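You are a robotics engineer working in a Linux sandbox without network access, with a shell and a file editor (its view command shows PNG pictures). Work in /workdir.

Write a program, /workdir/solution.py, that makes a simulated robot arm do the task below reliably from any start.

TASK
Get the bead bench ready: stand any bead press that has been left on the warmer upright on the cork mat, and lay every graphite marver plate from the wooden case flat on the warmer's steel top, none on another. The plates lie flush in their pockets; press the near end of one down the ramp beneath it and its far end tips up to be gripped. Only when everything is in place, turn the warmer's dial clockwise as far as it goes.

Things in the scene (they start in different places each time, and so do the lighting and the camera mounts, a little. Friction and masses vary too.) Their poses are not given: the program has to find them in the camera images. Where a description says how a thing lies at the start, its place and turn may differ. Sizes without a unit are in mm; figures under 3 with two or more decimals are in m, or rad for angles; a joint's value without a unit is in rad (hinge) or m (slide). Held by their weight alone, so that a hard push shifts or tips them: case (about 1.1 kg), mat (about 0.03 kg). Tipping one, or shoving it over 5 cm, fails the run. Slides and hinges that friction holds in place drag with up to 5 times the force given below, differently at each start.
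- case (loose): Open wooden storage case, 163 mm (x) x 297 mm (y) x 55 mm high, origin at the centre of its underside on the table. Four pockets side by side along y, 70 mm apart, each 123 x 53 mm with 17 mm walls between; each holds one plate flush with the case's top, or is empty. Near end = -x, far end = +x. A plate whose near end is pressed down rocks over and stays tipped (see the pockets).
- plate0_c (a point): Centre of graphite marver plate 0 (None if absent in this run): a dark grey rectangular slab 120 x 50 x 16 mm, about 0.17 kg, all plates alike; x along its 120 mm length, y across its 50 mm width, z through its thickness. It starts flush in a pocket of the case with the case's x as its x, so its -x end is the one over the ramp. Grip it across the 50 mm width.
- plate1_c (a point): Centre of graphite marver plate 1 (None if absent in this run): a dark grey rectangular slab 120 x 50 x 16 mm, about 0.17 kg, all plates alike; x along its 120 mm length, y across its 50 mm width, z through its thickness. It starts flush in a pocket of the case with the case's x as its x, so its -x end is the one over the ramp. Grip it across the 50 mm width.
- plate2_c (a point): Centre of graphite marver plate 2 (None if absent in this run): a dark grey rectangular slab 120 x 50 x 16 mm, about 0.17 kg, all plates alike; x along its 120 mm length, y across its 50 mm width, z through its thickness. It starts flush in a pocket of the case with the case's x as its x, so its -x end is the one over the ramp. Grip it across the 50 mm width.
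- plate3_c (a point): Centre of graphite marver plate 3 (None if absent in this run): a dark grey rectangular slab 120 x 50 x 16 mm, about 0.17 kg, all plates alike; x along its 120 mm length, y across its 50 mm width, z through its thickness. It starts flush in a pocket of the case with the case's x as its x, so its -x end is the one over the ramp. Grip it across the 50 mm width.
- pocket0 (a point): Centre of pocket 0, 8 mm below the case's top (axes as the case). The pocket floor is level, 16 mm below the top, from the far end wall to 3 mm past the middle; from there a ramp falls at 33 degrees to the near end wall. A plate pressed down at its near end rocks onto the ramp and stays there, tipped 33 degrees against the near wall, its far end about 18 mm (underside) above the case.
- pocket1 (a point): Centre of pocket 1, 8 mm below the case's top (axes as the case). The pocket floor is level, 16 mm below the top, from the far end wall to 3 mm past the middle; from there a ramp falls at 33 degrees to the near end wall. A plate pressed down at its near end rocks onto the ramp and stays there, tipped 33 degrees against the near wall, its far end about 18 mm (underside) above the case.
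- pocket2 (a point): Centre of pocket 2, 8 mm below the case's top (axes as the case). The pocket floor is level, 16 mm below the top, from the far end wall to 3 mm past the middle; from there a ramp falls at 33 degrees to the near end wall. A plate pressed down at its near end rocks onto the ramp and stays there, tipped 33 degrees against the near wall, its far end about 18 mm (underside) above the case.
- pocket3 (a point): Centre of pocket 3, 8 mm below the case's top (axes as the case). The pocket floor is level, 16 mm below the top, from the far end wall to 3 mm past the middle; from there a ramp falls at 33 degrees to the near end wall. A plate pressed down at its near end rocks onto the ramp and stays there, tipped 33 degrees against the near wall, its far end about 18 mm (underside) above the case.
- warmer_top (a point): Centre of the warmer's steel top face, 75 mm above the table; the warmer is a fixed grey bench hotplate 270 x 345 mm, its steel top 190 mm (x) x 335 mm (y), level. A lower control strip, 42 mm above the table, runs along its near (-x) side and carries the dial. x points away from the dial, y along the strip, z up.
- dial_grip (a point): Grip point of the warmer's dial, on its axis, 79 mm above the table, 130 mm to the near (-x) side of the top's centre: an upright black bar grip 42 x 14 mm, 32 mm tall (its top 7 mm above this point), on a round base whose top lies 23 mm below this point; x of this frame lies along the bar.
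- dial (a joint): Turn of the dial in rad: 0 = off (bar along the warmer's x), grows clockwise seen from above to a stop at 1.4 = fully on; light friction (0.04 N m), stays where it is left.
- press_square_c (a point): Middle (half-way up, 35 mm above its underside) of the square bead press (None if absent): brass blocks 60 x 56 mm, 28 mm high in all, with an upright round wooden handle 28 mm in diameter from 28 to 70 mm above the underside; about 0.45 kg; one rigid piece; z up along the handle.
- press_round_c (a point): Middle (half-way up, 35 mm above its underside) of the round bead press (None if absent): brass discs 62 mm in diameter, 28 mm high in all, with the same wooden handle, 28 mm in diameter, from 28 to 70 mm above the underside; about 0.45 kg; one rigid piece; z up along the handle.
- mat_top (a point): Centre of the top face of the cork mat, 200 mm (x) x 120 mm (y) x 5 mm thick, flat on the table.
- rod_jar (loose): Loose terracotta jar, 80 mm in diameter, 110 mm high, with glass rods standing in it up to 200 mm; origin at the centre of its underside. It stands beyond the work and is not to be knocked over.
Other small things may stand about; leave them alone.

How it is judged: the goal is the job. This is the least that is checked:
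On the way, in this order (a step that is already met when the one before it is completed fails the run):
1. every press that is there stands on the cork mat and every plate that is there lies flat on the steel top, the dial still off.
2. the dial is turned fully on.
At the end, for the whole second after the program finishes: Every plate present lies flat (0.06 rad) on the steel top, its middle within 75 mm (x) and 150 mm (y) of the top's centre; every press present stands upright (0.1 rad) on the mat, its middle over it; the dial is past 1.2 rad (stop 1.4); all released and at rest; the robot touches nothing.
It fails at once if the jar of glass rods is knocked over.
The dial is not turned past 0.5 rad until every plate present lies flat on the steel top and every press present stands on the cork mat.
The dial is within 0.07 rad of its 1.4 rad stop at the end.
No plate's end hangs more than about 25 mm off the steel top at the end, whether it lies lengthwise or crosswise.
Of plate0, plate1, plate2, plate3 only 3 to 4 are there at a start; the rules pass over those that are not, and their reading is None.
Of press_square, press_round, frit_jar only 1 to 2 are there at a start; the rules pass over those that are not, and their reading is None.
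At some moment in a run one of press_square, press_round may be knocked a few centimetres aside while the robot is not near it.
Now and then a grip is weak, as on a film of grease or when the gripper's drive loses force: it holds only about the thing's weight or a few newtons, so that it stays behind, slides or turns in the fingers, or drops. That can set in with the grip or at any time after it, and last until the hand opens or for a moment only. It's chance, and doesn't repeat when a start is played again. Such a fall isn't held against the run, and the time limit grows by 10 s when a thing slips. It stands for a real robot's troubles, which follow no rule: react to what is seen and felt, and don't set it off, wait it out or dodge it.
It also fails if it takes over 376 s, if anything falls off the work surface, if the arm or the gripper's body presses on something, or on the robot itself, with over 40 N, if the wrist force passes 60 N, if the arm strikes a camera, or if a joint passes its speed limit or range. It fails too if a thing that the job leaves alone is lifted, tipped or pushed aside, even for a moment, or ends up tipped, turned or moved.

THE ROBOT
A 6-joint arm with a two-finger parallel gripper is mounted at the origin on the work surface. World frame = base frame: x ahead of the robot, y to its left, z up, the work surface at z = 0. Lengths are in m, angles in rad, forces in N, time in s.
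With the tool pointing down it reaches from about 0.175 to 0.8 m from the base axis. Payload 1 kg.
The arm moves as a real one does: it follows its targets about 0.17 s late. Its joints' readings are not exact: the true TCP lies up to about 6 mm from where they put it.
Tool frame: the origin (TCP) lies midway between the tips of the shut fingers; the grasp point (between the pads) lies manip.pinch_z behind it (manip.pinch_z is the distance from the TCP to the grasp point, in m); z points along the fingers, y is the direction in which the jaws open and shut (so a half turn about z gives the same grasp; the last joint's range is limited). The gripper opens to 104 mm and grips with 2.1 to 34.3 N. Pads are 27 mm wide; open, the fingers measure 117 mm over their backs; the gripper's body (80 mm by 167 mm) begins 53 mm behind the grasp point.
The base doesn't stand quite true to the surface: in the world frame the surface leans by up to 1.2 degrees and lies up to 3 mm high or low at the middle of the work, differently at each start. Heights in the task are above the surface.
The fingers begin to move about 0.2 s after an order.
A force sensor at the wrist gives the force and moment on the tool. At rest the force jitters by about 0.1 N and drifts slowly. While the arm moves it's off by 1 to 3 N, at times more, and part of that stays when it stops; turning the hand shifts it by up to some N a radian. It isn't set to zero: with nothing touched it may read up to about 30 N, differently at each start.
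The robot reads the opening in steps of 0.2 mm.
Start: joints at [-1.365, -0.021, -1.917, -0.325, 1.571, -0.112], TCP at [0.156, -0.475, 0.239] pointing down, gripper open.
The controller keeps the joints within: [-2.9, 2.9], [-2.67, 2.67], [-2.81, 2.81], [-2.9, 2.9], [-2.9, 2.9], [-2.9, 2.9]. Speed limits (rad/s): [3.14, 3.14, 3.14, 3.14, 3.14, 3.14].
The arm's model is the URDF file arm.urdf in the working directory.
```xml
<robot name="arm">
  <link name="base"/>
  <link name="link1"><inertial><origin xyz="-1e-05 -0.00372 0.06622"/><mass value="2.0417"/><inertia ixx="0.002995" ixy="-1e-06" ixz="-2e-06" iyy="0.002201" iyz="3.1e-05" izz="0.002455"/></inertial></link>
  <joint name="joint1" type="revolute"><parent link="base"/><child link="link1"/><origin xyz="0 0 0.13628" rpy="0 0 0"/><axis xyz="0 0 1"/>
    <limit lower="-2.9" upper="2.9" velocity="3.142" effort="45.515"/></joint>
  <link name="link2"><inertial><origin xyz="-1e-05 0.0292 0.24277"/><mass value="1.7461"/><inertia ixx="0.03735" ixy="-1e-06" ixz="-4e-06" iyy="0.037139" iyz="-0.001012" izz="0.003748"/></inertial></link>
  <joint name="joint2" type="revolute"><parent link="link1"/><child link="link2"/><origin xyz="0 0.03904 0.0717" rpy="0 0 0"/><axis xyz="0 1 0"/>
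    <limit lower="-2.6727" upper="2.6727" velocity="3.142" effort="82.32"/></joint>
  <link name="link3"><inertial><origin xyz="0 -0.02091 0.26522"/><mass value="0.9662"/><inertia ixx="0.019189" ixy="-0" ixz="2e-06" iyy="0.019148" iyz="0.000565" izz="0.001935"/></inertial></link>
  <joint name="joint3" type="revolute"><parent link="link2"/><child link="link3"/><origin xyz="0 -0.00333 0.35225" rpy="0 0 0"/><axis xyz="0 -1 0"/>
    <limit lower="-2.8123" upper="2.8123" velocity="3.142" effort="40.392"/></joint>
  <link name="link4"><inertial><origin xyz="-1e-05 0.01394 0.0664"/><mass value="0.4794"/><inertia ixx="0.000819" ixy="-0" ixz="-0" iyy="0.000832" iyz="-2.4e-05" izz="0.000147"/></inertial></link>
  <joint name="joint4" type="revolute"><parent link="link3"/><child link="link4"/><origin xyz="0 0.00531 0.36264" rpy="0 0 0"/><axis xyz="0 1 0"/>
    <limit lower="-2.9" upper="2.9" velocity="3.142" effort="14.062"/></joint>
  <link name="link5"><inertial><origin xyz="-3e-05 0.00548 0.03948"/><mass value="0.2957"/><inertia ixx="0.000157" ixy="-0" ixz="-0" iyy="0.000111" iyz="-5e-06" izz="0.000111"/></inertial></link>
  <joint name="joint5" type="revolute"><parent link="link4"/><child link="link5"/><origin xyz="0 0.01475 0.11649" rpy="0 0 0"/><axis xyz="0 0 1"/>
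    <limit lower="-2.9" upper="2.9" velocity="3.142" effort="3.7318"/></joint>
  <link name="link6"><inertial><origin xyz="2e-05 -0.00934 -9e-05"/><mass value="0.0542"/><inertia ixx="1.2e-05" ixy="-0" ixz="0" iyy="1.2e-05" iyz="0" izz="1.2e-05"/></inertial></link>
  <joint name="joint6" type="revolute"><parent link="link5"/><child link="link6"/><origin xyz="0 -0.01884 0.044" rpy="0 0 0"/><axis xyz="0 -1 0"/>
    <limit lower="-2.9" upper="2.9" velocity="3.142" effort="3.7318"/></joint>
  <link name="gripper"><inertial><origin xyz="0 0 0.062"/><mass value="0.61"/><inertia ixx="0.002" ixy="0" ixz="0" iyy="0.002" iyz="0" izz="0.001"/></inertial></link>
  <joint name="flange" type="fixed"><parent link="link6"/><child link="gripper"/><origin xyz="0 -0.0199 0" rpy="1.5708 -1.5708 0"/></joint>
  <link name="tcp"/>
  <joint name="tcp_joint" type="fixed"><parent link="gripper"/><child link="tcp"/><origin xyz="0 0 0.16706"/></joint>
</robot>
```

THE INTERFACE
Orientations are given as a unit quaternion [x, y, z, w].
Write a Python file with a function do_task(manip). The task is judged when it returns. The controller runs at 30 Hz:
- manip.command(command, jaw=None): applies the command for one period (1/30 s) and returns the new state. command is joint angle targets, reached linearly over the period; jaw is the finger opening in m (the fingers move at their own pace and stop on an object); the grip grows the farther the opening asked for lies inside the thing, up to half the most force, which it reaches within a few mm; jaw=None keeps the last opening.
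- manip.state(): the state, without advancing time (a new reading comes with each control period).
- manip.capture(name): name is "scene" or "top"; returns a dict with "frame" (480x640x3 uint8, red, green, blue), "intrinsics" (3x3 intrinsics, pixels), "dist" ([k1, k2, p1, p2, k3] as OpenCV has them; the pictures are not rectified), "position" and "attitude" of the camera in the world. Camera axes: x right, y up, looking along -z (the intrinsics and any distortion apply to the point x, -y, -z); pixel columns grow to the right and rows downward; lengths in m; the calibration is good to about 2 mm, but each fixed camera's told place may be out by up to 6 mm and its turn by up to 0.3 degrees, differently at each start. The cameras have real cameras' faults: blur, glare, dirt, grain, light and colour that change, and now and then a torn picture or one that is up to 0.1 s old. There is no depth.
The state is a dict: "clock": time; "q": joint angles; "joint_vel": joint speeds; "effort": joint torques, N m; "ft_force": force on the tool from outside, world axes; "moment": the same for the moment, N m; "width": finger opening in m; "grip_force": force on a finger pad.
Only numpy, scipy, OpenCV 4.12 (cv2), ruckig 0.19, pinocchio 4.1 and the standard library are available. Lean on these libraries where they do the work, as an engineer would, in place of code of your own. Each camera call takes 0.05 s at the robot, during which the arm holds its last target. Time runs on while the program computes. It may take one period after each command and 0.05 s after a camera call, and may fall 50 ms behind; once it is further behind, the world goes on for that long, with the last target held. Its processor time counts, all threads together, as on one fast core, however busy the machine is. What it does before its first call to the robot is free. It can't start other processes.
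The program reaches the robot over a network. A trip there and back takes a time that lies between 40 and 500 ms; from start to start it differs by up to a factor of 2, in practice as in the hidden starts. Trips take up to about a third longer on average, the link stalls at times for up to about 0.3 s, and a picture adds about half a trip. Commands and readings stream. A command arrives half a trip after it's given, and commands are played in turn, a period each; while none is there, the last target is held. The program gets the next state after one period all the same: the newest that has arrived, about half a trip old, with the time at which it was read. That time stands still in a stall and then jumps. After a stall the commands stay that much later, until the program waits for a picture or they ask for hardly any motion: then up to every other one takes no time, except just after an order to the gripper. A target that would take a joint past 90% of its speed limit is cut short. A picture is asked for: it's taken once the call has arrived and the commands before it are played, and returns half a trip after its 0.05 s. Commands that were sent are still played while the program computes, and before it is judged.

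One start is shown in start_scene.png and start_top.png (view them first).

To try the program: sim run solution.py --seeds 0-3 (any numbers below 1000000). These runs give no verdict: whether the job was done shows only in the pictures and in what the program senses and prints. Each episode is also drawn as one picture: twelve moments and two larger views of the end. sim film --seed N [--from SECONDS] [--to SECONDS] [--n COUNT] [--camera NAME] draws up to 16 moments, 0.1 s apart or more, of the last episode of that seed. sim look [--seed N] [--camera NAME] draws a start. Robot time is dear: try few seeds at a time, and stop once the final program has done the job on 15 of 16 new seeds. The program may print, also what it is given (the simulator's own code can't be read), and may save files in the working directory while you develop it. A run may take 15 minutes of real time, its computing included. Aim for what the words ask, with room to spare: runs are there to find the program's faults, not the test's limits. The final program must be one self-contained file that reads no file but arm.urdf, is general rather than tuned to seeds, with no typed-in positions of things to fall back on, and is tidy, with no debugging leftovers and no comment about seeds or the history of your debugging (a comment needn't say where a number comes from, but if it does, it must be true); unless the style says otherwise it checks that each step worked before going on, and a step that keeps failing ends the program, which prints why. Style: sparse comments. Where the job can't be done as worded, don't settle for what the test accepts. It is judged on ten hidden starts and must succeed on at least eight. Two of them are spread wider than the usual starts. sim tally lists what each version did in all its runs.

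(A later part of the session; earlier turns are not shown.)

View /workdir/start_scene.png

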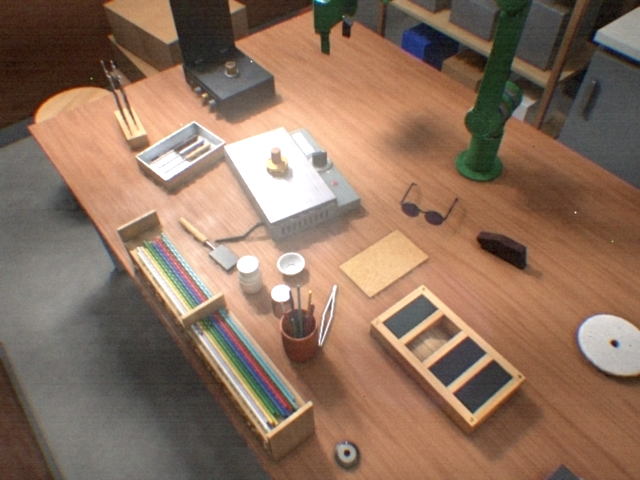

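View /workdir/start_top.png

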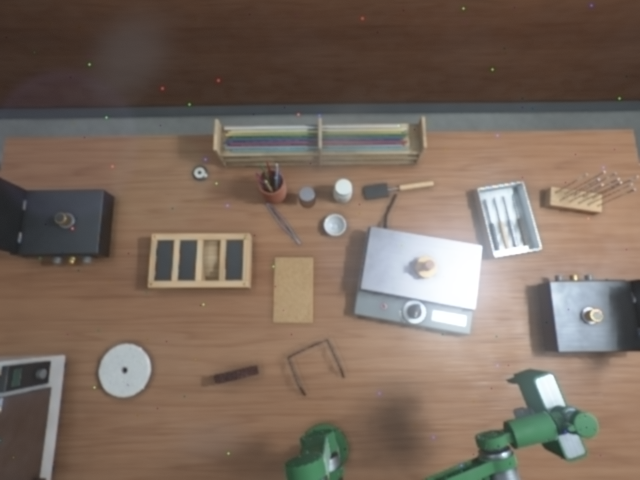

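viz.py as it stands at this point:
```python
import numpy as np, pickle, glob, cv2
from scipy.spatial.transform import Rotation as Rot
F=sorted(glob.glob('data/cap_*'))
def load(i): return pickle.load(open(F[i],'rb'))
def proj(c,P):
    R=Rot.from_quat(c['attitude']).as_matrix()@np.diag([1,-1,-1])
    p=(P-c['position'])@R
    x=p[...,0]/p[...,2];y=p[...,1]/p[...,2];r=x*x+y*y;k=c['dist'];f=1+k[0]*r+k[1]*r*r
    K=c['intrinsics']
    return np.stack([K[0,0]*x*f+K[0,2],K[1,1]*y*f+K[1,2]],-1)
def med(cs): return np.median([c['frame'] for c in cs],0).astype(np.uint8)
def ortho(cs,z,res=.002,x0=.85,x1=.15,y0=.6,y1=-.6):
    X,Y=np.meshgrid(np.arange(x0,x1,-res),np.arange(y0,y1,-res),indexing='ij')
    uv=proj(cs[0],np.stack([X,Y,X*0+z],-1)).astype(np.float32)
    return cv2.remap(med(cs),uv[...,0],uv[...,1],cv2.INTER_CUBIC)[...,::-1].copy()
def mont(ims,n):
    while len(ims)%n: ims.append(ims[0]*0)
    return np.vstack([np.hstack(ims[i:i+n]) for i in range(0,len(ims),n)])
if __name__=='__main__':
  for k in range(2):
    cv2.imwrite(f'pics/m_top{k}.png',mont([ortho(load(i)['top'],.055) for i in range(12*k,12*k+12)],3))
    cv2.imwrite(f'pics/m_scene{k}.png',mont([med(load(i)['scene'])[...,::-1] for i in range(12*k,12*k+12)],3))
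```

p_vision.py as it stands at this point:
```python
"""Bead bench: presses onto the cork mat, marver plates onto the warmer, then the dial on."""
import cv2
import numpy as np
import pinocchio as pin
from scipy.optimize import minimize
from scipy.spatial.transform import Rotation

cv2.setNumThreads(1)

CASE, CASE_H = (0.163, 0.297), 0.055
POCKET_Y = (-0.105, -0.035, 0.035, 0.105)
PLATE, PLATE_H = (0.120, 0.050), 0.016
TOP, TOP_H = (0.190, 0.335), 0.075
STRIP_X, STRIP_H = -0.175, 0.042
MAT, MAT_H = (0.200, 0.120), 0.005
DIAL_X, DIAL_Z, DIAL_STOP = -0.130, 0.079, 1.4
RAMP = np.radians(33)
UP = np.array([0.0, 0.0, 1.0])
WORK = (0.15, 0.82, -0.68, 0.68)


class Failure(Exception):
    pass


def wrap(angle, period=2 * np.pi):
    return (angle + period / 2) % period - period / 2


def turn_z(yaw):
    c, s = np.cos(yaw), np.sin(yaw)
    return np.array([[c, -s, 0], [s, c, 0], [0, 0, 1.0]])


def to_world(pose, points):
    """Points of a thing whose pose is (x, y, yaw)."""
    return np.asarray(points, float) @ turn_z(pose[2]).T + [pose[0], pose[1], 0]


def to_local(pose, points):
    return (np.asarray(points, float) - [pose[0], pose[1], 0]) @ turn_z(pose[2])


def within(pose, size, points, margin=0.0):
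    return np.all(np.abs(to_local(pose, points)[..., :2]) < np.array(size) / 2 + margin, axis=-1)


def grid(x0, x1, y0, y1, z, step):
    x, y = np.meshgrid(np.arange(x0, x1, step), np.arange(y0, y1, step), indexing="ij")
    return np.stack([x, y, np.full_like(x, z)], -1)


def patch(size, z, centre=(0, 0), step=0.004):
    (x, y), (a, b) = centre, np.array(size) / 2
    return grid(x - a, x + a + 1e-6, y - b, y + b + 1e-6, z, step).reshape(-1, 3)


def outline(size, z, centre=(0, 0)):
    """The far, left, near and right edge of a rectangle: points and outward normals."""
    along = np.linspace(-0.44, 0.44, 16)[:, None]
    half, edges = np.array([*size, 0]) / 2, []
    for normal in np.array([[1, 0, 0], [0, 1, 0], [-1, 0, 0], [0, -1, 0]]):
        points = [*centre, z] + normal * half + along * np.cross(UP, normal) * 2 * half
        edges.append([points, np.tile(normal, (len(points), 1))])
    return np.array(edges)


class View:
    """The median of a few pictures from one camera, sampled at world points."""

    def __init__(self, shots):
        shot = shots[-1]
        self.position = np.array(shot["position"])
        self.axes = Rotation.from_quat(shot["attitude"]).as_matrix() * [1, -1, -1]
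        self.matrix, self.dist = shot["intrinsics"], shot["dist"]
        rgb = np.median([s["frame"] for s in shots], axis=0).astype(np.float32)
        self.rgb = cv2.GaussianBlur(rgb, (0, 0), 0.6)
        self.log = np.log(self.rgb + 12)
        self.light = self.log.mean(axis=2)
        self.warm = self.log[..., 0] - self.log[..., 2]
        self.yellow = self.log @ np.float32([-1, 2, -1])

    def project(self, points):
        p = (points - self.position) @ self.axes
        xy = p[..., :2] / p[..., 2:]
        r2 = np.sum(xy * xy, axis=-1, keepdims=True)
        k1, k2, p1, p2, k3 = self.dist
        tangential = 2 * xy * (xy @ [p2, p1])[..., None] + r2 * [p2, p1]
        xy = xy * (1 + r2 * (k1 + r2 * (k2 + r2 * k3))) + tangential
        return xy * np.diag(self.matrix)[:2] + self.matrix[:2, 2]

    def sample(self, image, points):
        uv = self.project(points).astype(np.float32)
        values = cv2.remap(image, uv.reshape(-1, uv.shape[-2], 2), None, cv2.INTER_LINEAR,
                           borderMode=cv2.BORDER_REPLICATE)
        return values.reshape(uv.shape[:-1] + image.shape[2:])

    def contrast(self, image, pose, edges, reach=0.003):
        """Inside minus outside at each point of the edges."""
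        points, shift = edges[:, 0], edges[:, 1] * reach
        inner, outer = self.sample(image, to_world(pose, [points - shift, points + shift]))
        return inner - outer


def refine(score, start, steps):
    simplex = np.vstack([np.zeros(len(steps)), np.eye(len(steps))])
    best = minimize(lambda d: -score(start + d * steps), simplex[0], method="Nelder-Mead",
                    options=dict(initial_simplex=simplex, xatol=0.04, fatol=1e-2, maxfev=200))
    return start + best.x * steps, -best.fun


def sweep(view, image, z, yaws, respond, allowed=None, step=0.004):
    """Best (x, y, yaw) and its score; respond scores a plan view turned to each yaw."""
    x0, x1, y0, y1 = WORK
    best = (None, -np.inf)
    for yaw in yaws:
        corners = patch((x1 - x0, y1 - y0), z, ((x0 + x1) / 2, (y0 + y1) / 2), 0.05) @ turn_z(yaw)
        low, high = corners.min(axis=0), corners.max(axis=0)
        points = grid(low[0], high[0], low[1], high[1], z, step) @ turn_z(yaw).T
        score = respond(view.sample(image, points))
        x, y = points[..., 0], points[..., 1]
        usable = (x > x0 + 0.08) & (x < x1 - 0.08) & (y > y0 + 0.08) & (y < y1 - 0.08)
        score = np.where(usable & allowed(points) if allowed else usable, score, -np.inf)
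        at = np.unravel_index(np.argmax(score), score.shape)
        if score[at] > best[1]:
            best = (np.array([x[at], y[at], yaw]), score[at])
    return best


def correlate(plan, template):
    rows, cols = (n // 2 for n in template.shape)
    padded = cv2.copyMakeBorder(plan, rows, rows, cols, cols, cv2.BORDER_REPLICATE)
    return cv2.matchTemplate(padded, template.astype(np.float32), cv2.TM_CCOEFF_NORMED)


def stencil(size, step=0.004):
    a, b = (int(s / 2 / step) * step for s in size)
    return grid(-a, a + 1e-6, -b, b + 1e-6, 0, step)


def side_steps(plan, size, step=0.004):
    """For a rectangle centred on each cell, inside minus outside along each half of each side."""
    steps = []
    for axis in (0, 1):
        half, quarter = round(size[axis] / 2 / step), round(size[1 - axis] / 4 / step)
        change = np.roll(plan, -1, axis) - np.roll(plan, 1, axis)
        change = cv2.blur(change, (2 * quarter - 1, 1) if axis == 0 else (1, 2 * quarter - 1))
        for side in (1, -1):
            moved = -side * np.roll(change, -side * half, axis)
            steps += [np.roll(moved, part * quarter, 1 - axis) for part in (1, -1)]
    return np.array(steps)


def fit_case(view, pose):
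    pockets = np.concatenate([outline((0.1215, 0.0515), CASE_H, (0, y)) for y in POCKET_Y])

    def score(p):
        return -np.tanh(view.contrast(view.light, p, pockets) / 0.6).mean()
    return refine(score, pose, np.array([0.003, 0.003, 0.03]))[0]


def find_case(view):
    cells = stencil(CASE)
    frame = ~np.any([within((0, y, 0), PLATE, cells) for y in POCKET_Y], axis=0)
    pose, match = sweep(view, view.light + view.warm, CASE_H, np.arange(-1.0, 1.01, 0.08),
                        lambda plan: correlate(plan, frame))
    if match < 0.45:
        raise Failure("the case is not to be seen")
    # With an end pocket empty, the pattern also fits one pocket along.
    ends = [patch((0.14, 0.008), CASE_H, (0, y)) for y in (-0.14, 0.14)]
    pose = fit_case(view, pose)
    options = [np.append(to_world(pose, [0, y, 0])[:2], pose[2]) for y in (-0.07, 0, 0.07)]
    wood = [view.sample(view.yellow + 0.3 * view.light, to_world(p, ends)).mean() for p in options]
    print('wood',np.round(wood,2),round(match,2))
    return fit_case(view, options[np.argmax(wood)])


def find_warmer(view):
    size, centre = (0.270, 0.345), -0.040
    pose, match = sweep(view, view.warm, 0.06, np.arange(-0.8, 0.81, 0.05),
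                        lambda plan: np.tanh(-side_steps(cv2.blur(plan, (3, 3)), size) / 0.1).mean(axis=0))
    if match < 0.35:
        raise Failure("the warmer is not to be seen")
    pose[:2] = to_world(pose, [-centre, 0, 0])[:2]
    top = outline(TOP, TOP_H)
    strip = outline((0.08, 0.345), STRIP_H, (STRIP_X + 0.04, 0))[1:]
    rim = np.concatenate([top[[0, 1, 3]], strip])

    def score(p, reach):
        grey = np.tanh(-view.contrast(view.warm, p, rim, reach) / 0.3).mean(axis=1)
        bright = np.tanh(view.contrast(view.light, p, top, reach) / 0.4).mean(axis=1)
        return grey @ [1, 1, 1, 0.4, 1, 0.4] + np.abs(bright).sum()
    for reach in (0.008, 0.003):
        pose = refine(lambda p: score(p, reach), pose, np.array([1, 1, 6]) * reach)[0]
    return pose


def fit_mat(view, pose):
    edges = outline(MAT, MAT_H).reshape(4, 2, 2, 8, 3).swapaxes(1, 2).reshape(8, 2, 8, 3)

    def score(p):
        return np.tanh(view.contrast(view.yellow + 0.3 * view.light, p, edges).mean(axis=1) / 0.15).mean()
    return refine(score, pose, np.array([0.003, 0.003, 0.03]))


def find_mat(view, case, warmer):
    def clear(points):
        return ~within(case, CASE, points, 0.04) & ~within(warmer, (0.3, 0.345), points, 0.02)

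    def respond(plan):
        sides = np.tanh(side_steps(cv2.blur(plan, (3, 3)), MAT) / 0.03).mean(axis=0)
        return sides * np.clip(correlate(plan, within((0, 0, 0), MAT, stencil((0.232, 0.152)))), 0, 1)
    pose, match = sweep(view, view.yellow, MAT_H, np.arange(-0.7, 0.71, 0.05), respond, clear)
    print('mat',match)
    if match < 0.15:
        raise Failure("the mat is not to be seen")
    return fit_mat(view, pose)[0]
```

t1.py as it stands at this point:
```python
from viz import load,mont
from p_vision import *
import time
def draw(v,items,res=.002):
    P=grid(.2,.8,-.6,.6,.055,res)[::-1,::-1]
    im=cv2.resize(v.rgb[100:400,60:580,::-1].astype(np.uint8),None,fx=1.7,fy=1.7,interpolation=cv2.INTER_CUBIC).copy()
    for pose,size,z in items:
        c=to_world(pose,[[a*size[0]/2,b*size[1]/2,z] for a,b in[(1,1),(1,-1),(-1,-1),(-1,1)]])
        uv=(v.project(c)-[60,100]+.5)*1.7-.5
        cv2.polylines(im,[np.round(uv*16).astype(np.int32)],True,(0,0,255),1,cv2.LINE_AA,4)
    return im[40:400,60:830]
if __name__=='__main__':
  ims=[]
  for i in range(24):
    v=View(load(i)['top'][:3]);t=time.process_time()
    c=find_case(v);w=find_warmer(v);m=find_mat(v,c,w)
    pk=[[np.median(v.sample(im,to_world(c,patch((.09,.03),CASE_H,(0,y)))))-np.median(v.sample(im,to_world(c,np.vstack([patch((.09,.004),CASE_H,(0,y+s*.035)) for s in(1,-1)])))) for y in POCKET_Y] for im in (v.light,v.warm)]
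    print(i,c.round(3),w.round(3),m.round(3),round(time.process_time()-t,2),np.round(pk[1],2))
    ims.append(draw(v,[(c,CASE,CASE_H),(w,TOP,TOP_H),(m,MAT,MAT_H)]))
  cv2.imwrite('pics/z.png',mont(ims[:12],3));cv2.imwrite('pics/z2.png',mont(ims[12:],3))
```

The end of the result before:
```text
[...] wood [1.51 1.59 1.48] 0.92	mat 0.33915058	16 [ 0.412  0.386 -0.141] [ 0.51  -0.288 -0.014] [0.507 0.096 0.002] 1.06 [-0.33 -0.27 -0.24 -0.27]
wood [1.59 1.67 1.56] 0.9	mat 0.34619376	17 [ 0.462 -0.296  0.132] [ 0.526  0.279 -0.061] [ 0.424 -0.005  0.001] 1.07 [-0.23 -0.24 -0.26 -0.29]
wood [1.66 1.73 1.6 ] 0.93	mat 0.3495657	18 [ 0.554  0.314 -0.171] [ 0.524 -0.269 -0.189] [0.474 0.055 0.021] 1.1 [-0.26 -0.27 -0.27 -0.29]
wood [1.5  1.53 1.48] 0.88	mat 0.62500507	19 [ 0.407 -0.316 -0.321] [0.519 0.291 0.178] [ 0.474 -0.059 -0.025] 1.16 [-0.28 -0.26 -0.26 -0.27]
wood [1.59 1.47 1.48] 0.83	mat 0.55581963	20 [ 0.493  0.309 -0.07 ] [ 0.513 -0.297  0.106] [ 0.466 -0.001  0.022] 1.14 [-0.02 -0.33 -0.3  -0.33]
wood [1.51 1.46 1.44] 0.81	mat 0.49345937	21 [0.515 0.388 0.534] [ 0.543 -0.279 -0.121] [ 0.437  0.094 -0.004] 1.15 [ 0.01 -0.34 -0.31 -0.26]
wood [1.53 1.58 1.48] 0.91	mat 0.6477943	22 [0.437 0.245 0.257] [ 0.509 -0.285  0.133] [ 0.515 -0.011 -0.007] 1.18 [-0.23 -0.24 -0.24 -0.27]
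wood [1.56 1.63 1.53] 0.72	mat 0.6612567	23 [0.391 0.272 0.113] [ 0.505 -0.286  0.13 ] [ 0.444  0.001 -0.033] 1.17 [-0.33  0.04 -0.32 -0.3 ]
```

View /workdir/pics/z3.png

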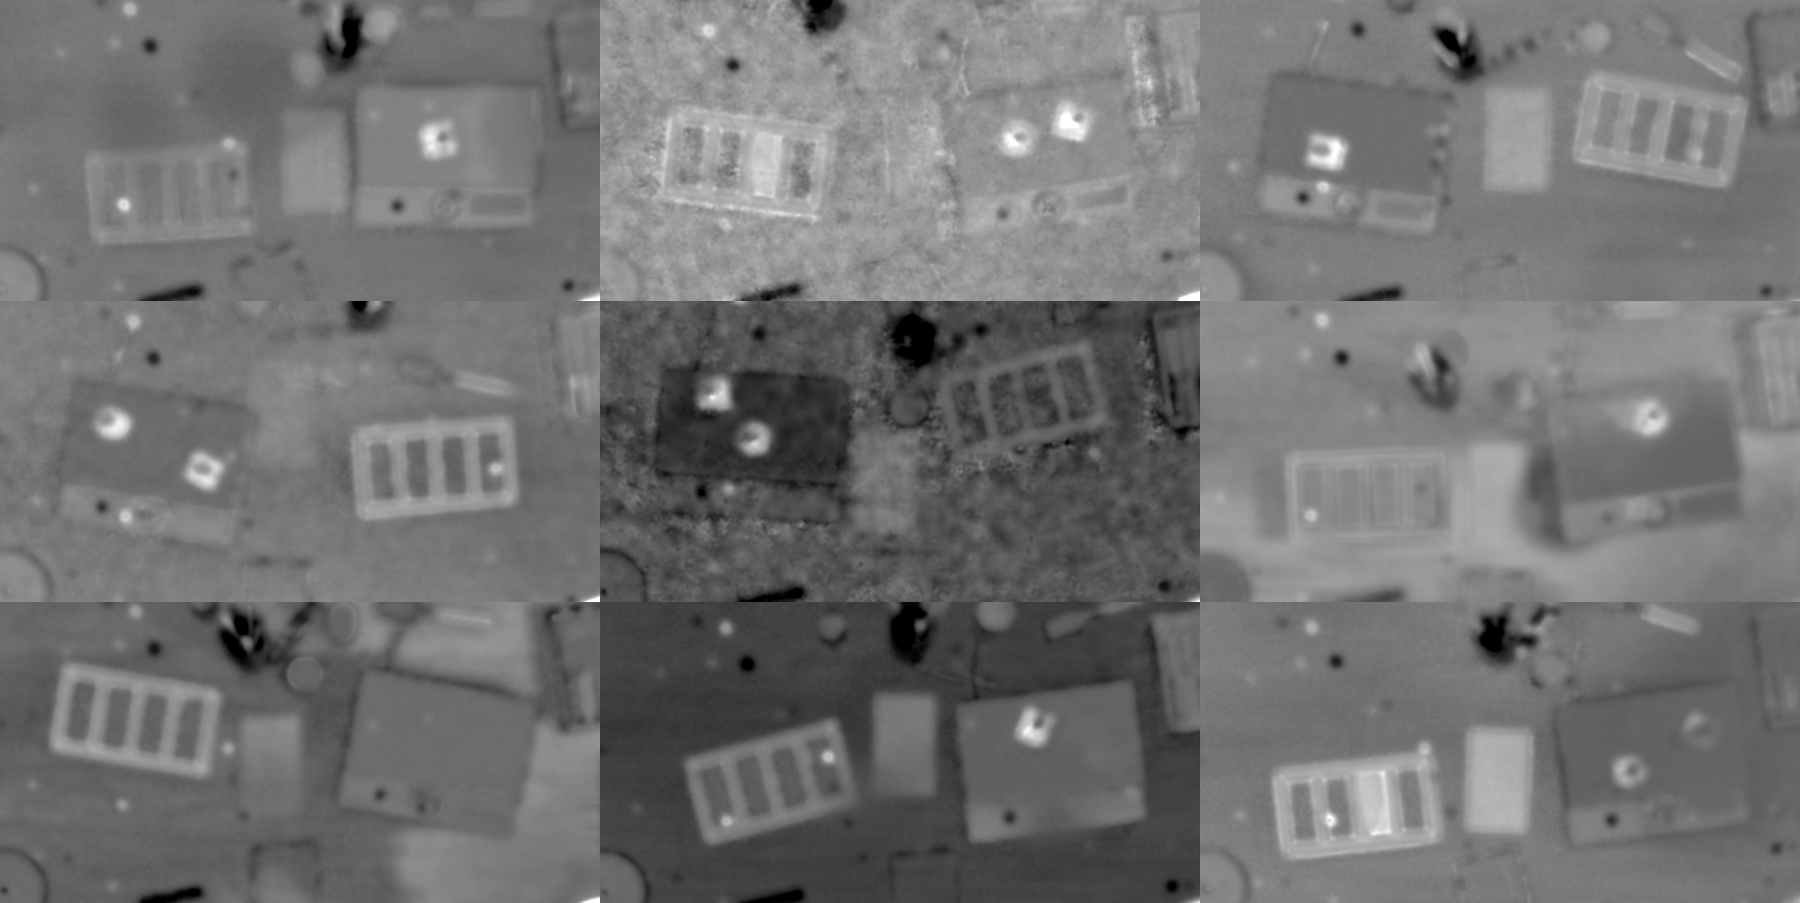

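```bash
cd /workdir; python - <<'E'
s=open('p_vision.py').read()
a=s.index("    ends = [patch((0.14"); b=s.index("def find_warmer")
s=s[:a]+'''    pose = fit_case(view, pose)
    options = [np.append(to_world(pose, [0, y, 0])[:2], pose[2]) for y in (-0.07, 0, 0.07)]

    def fit(p):
        rim = view.contrast(view.light + view.yellow, p, outline(CASE, CASE_H), 0.005)
        return np.tanh(rim / 0.15).mean() + np.sort(pocket_greyness(view, p))[1:].clip(0, 0.5).sum()
    print('wood',np.round([fit(p) for p in options],2),round(match,2))
    return fit_case(view, max(options, key=fit))


def pocket_greyness(view, case):
    """Near 1 for a pocket with a plate in it, near 0 for an empty one."""
    def warmth(size, ys):
        points = np.vstack([patch(size, CASE_H, (0, y)) for y in ys])
        return np.median(view.sample(view.warm, to_world(case, points)))
    walls = np.array([warmth((0.09, 0.004), (y - 0.035, y + 0.035)) for y in POCKET_Y])
    inside = np.array([warmth((0.09, 0.03), [y]) for y in POCKET_Y])
    return (walls - inside) / np.maximum(0.65 * walls, 0.1)


'''+s[b:]
a=s.index("    def respond(plan):"); b=s.index("    print('mat'")
s=s[:a]+'''    def respond(plan):
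        cork, warm, edge = cv2.split(plan)
        sides = np.tanh(side_steps(cork, MAT) / 0.04).mean(axis=0)
        return sides - 3 * cv2.blur(edge, (23, 43)) - cv2.blur(np.float32(warm < 0.3 * wood), (23, 43))
    wood = np.median(view.sample(view.warm, grid(*WORK, 0, 0.02)))
    gradient = np.hypot(*np.gradient(cv2.GaussianBlur(view.light, (0, 0), 1)))
    layers = cv2.merge([view.light + view.yellow, view.warm, np.clip(gradient - 0.02, 0, 0.05) * 10])
    pose, match = sweep(view, layers, MAT_H, np.arange(-0.7, 0.71, 0.05), respond, clear)
'''+s[b:]
s=s.replace("view.contrast(view.yellow + 0.3 * view.light, p, edges)","view.contrast(cork, p, edges)")
s=s.replace("reshape(8, 2, 8, 3)\n","reshape(8, 2, 8, 3)\n    cork = view.light + view.yellow\n")
s=s.replace("if match < 0.15:","if match < 0.3:")
open('p_vision.py','w').write(s)
E
sed -i 's/np.round(pk\[1\],2)/pocket_greyness(v,c).round(2)/' t1.py; python t1.py | paste - - -
```

```text
wood [1.59 2.49 1.59] 0.75	mat 0.99995244	0 [ 0.413 -0.298 -0.292] [ 0.512  0.277 -0.046] [ 0.472 -0.003 -0.02 ] 1.09 [ 2.7   2.75 -0.11  2.74]
wood [1.95 2.4  1.93] 0.9	mat 0.8353238	1 [0.411 0.246 0.065] [ 0.516 -0.282 -0.014] [ 0.479 -0.03   0.017] 1.01 [2.42 2.3  1.76 2.24]
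wood [1.61 2.4  1.45] 0.75	mat 0.65737927	2 [ 0.468  0.291 -0.124] [ 0.514 -0.268  0.151] [0.661 0.035 0.195] 1.05 [1.75 0.   1.68 1.71]
wood [2.05 2.47 1.95] 0.92	mat 0.94724697	3 [ 0.534 -0.309 -0.187] [ 0.521  0.271 -0.136] [ 0.522 -0.038 -0.024] 1.04 [1.6  1.55 1.63 1.73]
wood [1.79 2.47 1.71] 0.74	mat 0.99736404	4 [ 0.417 -0.396 -0.176] [0.519 0.291 0.017] [ 0.463 -0.113 -0.002] 1.06 [ 2.72  2.79 -0.12  3.2 ]
wood [2.17 2.49 1.82] 0.91	mat 0.6531215	5 [ 0.462 -0.262  0.081] [ 0.501  0.268 -0.168] [0.695 0.603 0.003] 1.08 [2.16 2.16 2.16 2.29]
wood [2.27 2.48 1.96] 0.91	mat 0.99641126	6 [ 0.589 -0.236  0.246] [ 0.538  0.281 -0.067] [ 0.442  0.027 -0.042] 1.08 [1.68 1.58 1.76 1.66]
wood [2.23 2.48 2.1 ] 0.92	mat 0.99941194	7 [ 0.412 -0.39  -0.192] [ 0.512  0.265 -0.116] [ 0.523 -0.103 -0.002] 1.11 [1.78 1.76 1.74 1.71]
wood [1.72 2.49 1.36] 0.82	mat 0.99974334	8 [ 0.459 -0.266  0.216] [0.517 0.278 0.004] [0.533 0.01  0.048] 1.06 [ 1.85 -0.59  1.88  1.95]
wood [2.03 2.45 2.07] 0.92	mat 0.8227828	9 [0.533 0.297 0.344] [ 0.529 -0.273  0.058] [ 0.579 -0.029 -0.049] 1.1 [1.96 2.16 2.   1.91]
wood [1.62 2.49 1.51] 0.75	mat 0.80959904	10 [0.392 0.252 0.396] [ 0.526 -0.276  0.019] [ 0.507 -0.005 -0.034] 1.16 [1.75 0.08 1.74 1.75]
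wood [1.61 2.46 1.56] 0.69	mat 0.9998702	11 [ 0.415 -0.343 -0.292] [0.529 0.291 0.008] [0.482 0.013 0.002] 1.12 [ 1.62 -0.16  1.61  1.6 ]
wood [2.08 2.34 1.9 ] 0.93	mat 0.87799215	12 [0.408 0.252 0.037] [ 0.508 -0.277  0.142] [ 0.415 -0.002  0.024] 1.12 [1.39 1.48 1.24 1.53]
wood [2.16 2.49 1.86] 0.76	mat 0.99980485	13 [ 0.522 -0.275  0.354] [0.529 0.285 0.066] [ 0.447 -0.009 -0.016] 1.02 [1.67 1.79 1.95 0.11]
wood [2.49 1.94 1.62] 0.86	mat 0.99983597	14 [ 0.514 -0.314  0.1  ] [ 0.506  0.278 -0.035] [ 0.552 -0.016  0.001] 1.08 [0.07 2.62 2.79 2.74]
wood [2.47 1.79 1.49] 0.8	mat 0.99716944	15 [ 0.424 -0.276 -0.284] [ 0.506  0.269 -0.094] [ 0.544 -0.026  0.026] 1.11 [-0.05  1.86  1.97  1.92]
wood [2.14 2.45 2.1 ] 0.92	mat 0.99090207	16 [ 0.412  0.386 -0.141] [ 0.51  -0.288 -0.014] [0.507 0.097 0.003] 1.08 [1.38 1.33 1.24 1.24]
wood [2.04 2.48 2.07] 0.9	mat 0.99997777	17 [ 0.462 -0.296  0.132] [ 0.526  0.279 -0.061] [ 0.424 -0.005  0.001] 1.06 [2.34 2.42 2.62 2.58]
wood [2.06 2.37 1.95] 0.93	mat 0.930711	18 [ 0.554  0.314 -0.171] [ 0.524 -0.269 -0.189] [0.474 0.055 0.017] 1.07 [2.35 2.19 2.24 2.17]
wood [2.08 2.42 2.05] 0.88	mat 0.962608	19 [ 0.407 -0.316 -0.321] [0.519 0.291 0.178] [ 0.474 -0.059 -0.023] 1.13 [1.73 1.76 1.71 1.69]
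wood [2.47 1.92 1.5 ] 0.83	mat 0.99119395	20 [ 0.493  0.309 -0.07 ] [ 0.513 -0.297  0.106] [ 0.466 -0.001  0.02 ] 1.07 [0.12 3.17 2.97 2.99]
wood [2.48 1.94 1.47] 0.81	mat 0.9923031	21 [0.515 0.388 0.534] [ 0.543 -0.279 -0.121] [ 0.437  0.094 -0.   ] 1.08 [-0.04  1.51  1.5   1.28]
wood [2.05 2.48 2.09] 0.91	mat 0.9677295	22 [0.437 0.245 0.257] [ 0.509 -0.285  0.133] [ 0.515 -0.011 -0.005] 1.12 [1.43 1.81 1.85 1.81]
wood [1.47 2.48 1.6 ] 0.72	mat 0.9999236	23 [0.391 0.272 0.113] [ 0.505 -0.286  0.13 ] [ 0.444  0.002 -0.034] 1.1 [ 1.56 -0.2   1.54  1.55]
```

```bash
cd /workdir; python - <<'E'
s=open('p_vision.py').read()
s=s.replace('def sweep(view, image, z, yaws, respond, allowed=None, step=0.004):','def sweep(z, yaws, respond, allowed=None, step=0.004):')
s=s.replace("respond scores a plan view turned to each yaw","respond scores a grid of points turned to each yaw")
s=s.replace("score = respond(view.sample(image, points))","score = respond(points)")
s=s.replace('''sweep(view, view.light + view.warm, CASE_H, np.arange(-1.0, 1.01, 0.08),
                        lambda plan: correlate(plan, frame))''','''sweep(CASE_H, np.arange(-1.0, 1.01, 0.08),
                        lambda points: correlate(view.sample(wood, points), frame))''').replace("    cells = stencil(CASE)\n","    cells, wood = stencil(CASE), view.light + view.warm\n")
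s=s.replace('''    size, centre = (0.270, 0.345), -0.040
    pose, match = sweep(view, view.warm, 0.06, np.arange(-0.8, 0.81, 0.05),
                        lambda plan: np.tanh(-side_steps(cv2.blur(plan, (3, 3)), size) / 0.1).mean(axis=0))''','''    def respond(points):
        plan = cv2.blur(view.sample(view.warm, points), (3, 3))
        return np.tanh(-side_steps(plan, (0.270, 0.345)) / 0.1).mean(axis=0)
    pose, match = sweep(0.06, np.arange(-0.8, 0.81, 0.05), respond)''').replace("[-centre, 0, 0]","[0.040, 0, 0]")
a=s.index("def find_mat"); b=s.index("    print('mat'")
s=s[:a]+'''def find_mat(top, scene, case, warmer):
    def clear(points):
        return (~within(case, CASE, points, 0.04) & ~within(warmer, (0.3, 0.345), points, 0.02)
                & (np.hypot(points[..., 0], points[..., 1]) < REACH))

    def sides(view, points):
        plan = view.sample(view.light + view.yellow, points)
        return np.tanh(side_steps(plan, MAT) / 0.04).mean(axis=0)

    def respond(points):
        aslant = cv2.dilate(sides(scene, points), np.ones((7, 7)))
        return sides(top, points) + 0.7 * aslant - cv2.blur(top.sample(clutter, points), (25, 45))
    grey = top.warm < 0.3 * np.median(top.sample(top.warm, grid(*WORK, 0, 0.02)))
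    gradient = np.hypot(*np.gradient(cv2.GaussianBlur(top.light, (0, 0), 1)))
    clutter = np.float32(grey) + 30 * np.clip(gradient - 0.03, 0, 0.05)
    pose, match = sweep(MAT_H, np.arange(-0.7, 0.71, 0.05), respond, clear)
    p2,m2=sweep(MAT_H, np.arange(-0.7, 0.71, 0.05), respond, lambda P: clear(P)&(np.linalg.norm(P[...,:2]-pose[:2],axis=-1)>.04)); match=(round(match,2),round(m2,2))
'''+s[b:]
s=s.replace("if match < 0.3:","if match[0] < 0.3:").replace("fit_mat(view, pose)[0]","fit_mat(top, pose)[0]").replace("WORK = ","REACH = 0.78\nWORK = ")
open('p_vision.py','w').write(s)
E
sed -i "s/find_mat(v,c,w)/find_mat(v,View(load(i)['scene'][:3]),c,w)/" t1.py; python t1.py | paste - - - | cut -f2,3
```

```text
mat (np.float32(1.7), np.float32(1.35))	0 [ 0.413 -0.298 -0.292] [ 0.512  0.277 -0.046] [ 0.472 -0.003 -0.021] 2.64 [ 2.7   2.75 -0.11  2.74]
mat (np.float32(1.61), np.float32(1.26))	1 [0.411 0.246 0.065] [ 0.516 -0.282 -0.014] [ 0.479 -0.03   0.017] 2.38 [2.42 2.3  1.76 2.24]
mat (np.float32(1.21), np.float32(1.2))	2 [ 0.468  0.291 -0.124] [ 0.514 -0.268  0.151] [ 0.701  0.048 -0.   ] 2.41 [1.75 0.   1.68 1.71]
mat (np.float32(1.6), np.float32(1.29))	3 [ 0.534 -0.309 -0.187] [ 0.521  0.271 -0.136] [ 0.522 -0.038 -0.022] 2.33 [1.6  1.55 1.63 1.73]
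mat (np.float32(1.36), np.float32(1.15))	4 [ 0.417 -0.396 -0.176] [0.519 0.291 0.017] [ 0.463 -0.113 -0.002] 2.35 [ 2.72  2.79 -0.12  3.2 ]
mat (np.float32(1.12), np.float32(1.07))	5 [ 0.462 -0.262  0.081] [ 0.501  0.268 -0.168] [ 0.267 -0.083 -0.049] 2.42 [2.16 2.16 2.16 2.29]
mat (np.float32(1.68), np.float32(1.26))	6 [ 0.589 -0.236  0.246] [ 0.538  0.281 -0.067] [ 0.442  0.027 -0.042] 2.41 [1.68 1.58 1.76 1.66]
mat (np.float32(1.7), np.float32(1.31))	7 [ 0.412 -0.39  -0.192] [ 0.512  0.265 -0.116] [ 0.523 -0.103 -0.002] 2.39 [1.78 1.76 1.74 1.71]
mat (np.float32(1.7), np.float32(1.3))	8 [ 0.459 -0.266  0.216] [0.517 0.278 0.004] [0.533 0.01  0.048] 2.35 [ 1.85 -0.59  1.88  1.95]
mat (np.float32(1.6), np.float32(1.22))	9 [0.533 0.297 0.344] [ 0.529 -0.273  0.058] [ 0.579 -0.029 -0.049] 2.28 [1.96 2.16 2.   1.91]
mat (np.float32(1.58), np.float32(1.28))	10 [0.392 0.252 0.396] [ 0.526 -0.276  0.019] [ 0.507 -0.005 -0.034] 2.21 [1.75 0.08 1.74 1.75]
mat (np.float32(1.69), np.float32(1.34))	11 [ 0.415 -0.343 -0.292] [0.529 0.291 0.008] [0.482 0.013 0.002] 2.28 [ 1.62 -0.16  1.61  1.6 ]
mat (np.float32(1.59), np.float32(1.25))	12 [0.408 0.252 0.037] [ 0.508 -0.277  0.142] [ 0.415 -0.002  0.024] 2.28 [1.39 1.48 1.24 1.53]
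mat (np.float32(1.7), np.float32(1.2))	13 [ 0.522 -0.275  0.354] [0.529 0.285 0.066] [ 0.447 -0.009 -0.016] 2.31 [1.67 1.79 1.95 0.11]
mat (np.float32(1.41), np.float32(1.24))	14 [ 0.514 -0.314  0.1  ] [ 0.506  0.278 -0.035] [ 0.552 -0.016 -0.004] 2.34 [0.07 2.62 2.79 2.74]
mat (np.float32(1.5), np.float32(1.2))	15 [ 0.424 -0.276 -0.284] [ 0.506  0.269 -0.094] [ 0.544 -0.026  0.026] 2.28 [-0.05  1.86  1.97  1.92]
mat (np.float32(1.67), np.float32(1.13))	16 [ 0.412  0.386 -0.141] [ 0.51  -0.288 -0.014] [0.507 0.097 0.003] 2.34 [1.38 1.33 1.24 1.24]
mat (np.float32(1.7), np.float32(1.26))	17 [ 0.462 -0.296  0.132] [ 0.526  0.279 -0.061] [ 0.424 -0.005  0.001] 2.26 [2.34 2.42 2.62 2.58]
mat (np.float32(1.34), np.float32(1.33))	18 [ 0.554  0.314 -0.171] [ 0.524 -0.269 -0.189] [0.475 0.055 0.014] 2.28 [2.35 2.19 2.24 2.17]
mat (np.float32(1.59), np.float32(1.3))	19 [ 0.407 -0.316 -0.321] [0.519 0.291 0.178] [ 0.474 -0.059 -0.024] 2.31 [1.73 1.76 1.71 1.69]
mat (np.float32(1.69), np.float32(1.43))	20 [ 0.493  0.309 -0.07 ] [ 0.513 -0.297  0.106] [ 0.466 -0.001  0.02 ] 2.23 [0.12 3.17 2.97 2.99]
mat (np.float32(1.7), np.float32(1.24))	21 [0.515 0.388 0.534] [ 0.543 -0.279 -0.121] [ 0.437  0.094 -0.   ] 2.24 [-0.04  1.51  1.5   1.28]
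mat (np.float32(1.66), np.float32(1.3))	22 [0.437 0.245 0.257] [ 0.509 -0.285  0.133] [ 0.515 -0.011 -0.005] 2.26 [1.43 1.81 1.85 1.81]
mat (np.float32(1.7), np.float32(1.21))	23 [0.391 0.272 0.113] [ 0.505 -0.286  0.13 ] [ 0.444  0.002 -0.034] 2.39 [ 1.56 -0.2   1.54  1.55]
```

```bash
cd /workdir; python - <<'E'
from viz import *
from p_vision import *
rows=[]
for i,(x,y) in [(2,(.48,-.04)),(5,(.56,.03)),(18,(.47,.05)),(12,(.42,0))]:
    ims=[]
    for cam in('top','scene'):
        v=View(load(i)[cam][:3]); P=grid(x-.17,x+.17,y-.13,y+.13,.005,.001)[::-1,::-1]
        ims.append(v.sample(v.rgb,P)[...,::-1].astype(np.uint8))
        for im,g in((v.light,400),(v.warm,700),(v.yellow,800)):
            a=v.sample(im,P); ims.append(cv2.cvtColor(np.clip(128+(a-np.median(a))*g,0,255).astype(np.uint8),8))
    rows.append(np.hstack([a[:340,:260] for a in ims]))
cv2.imwrite('pics/z3.png',np.vstack(rows))
E
```

View /workdir/pics/z3.png

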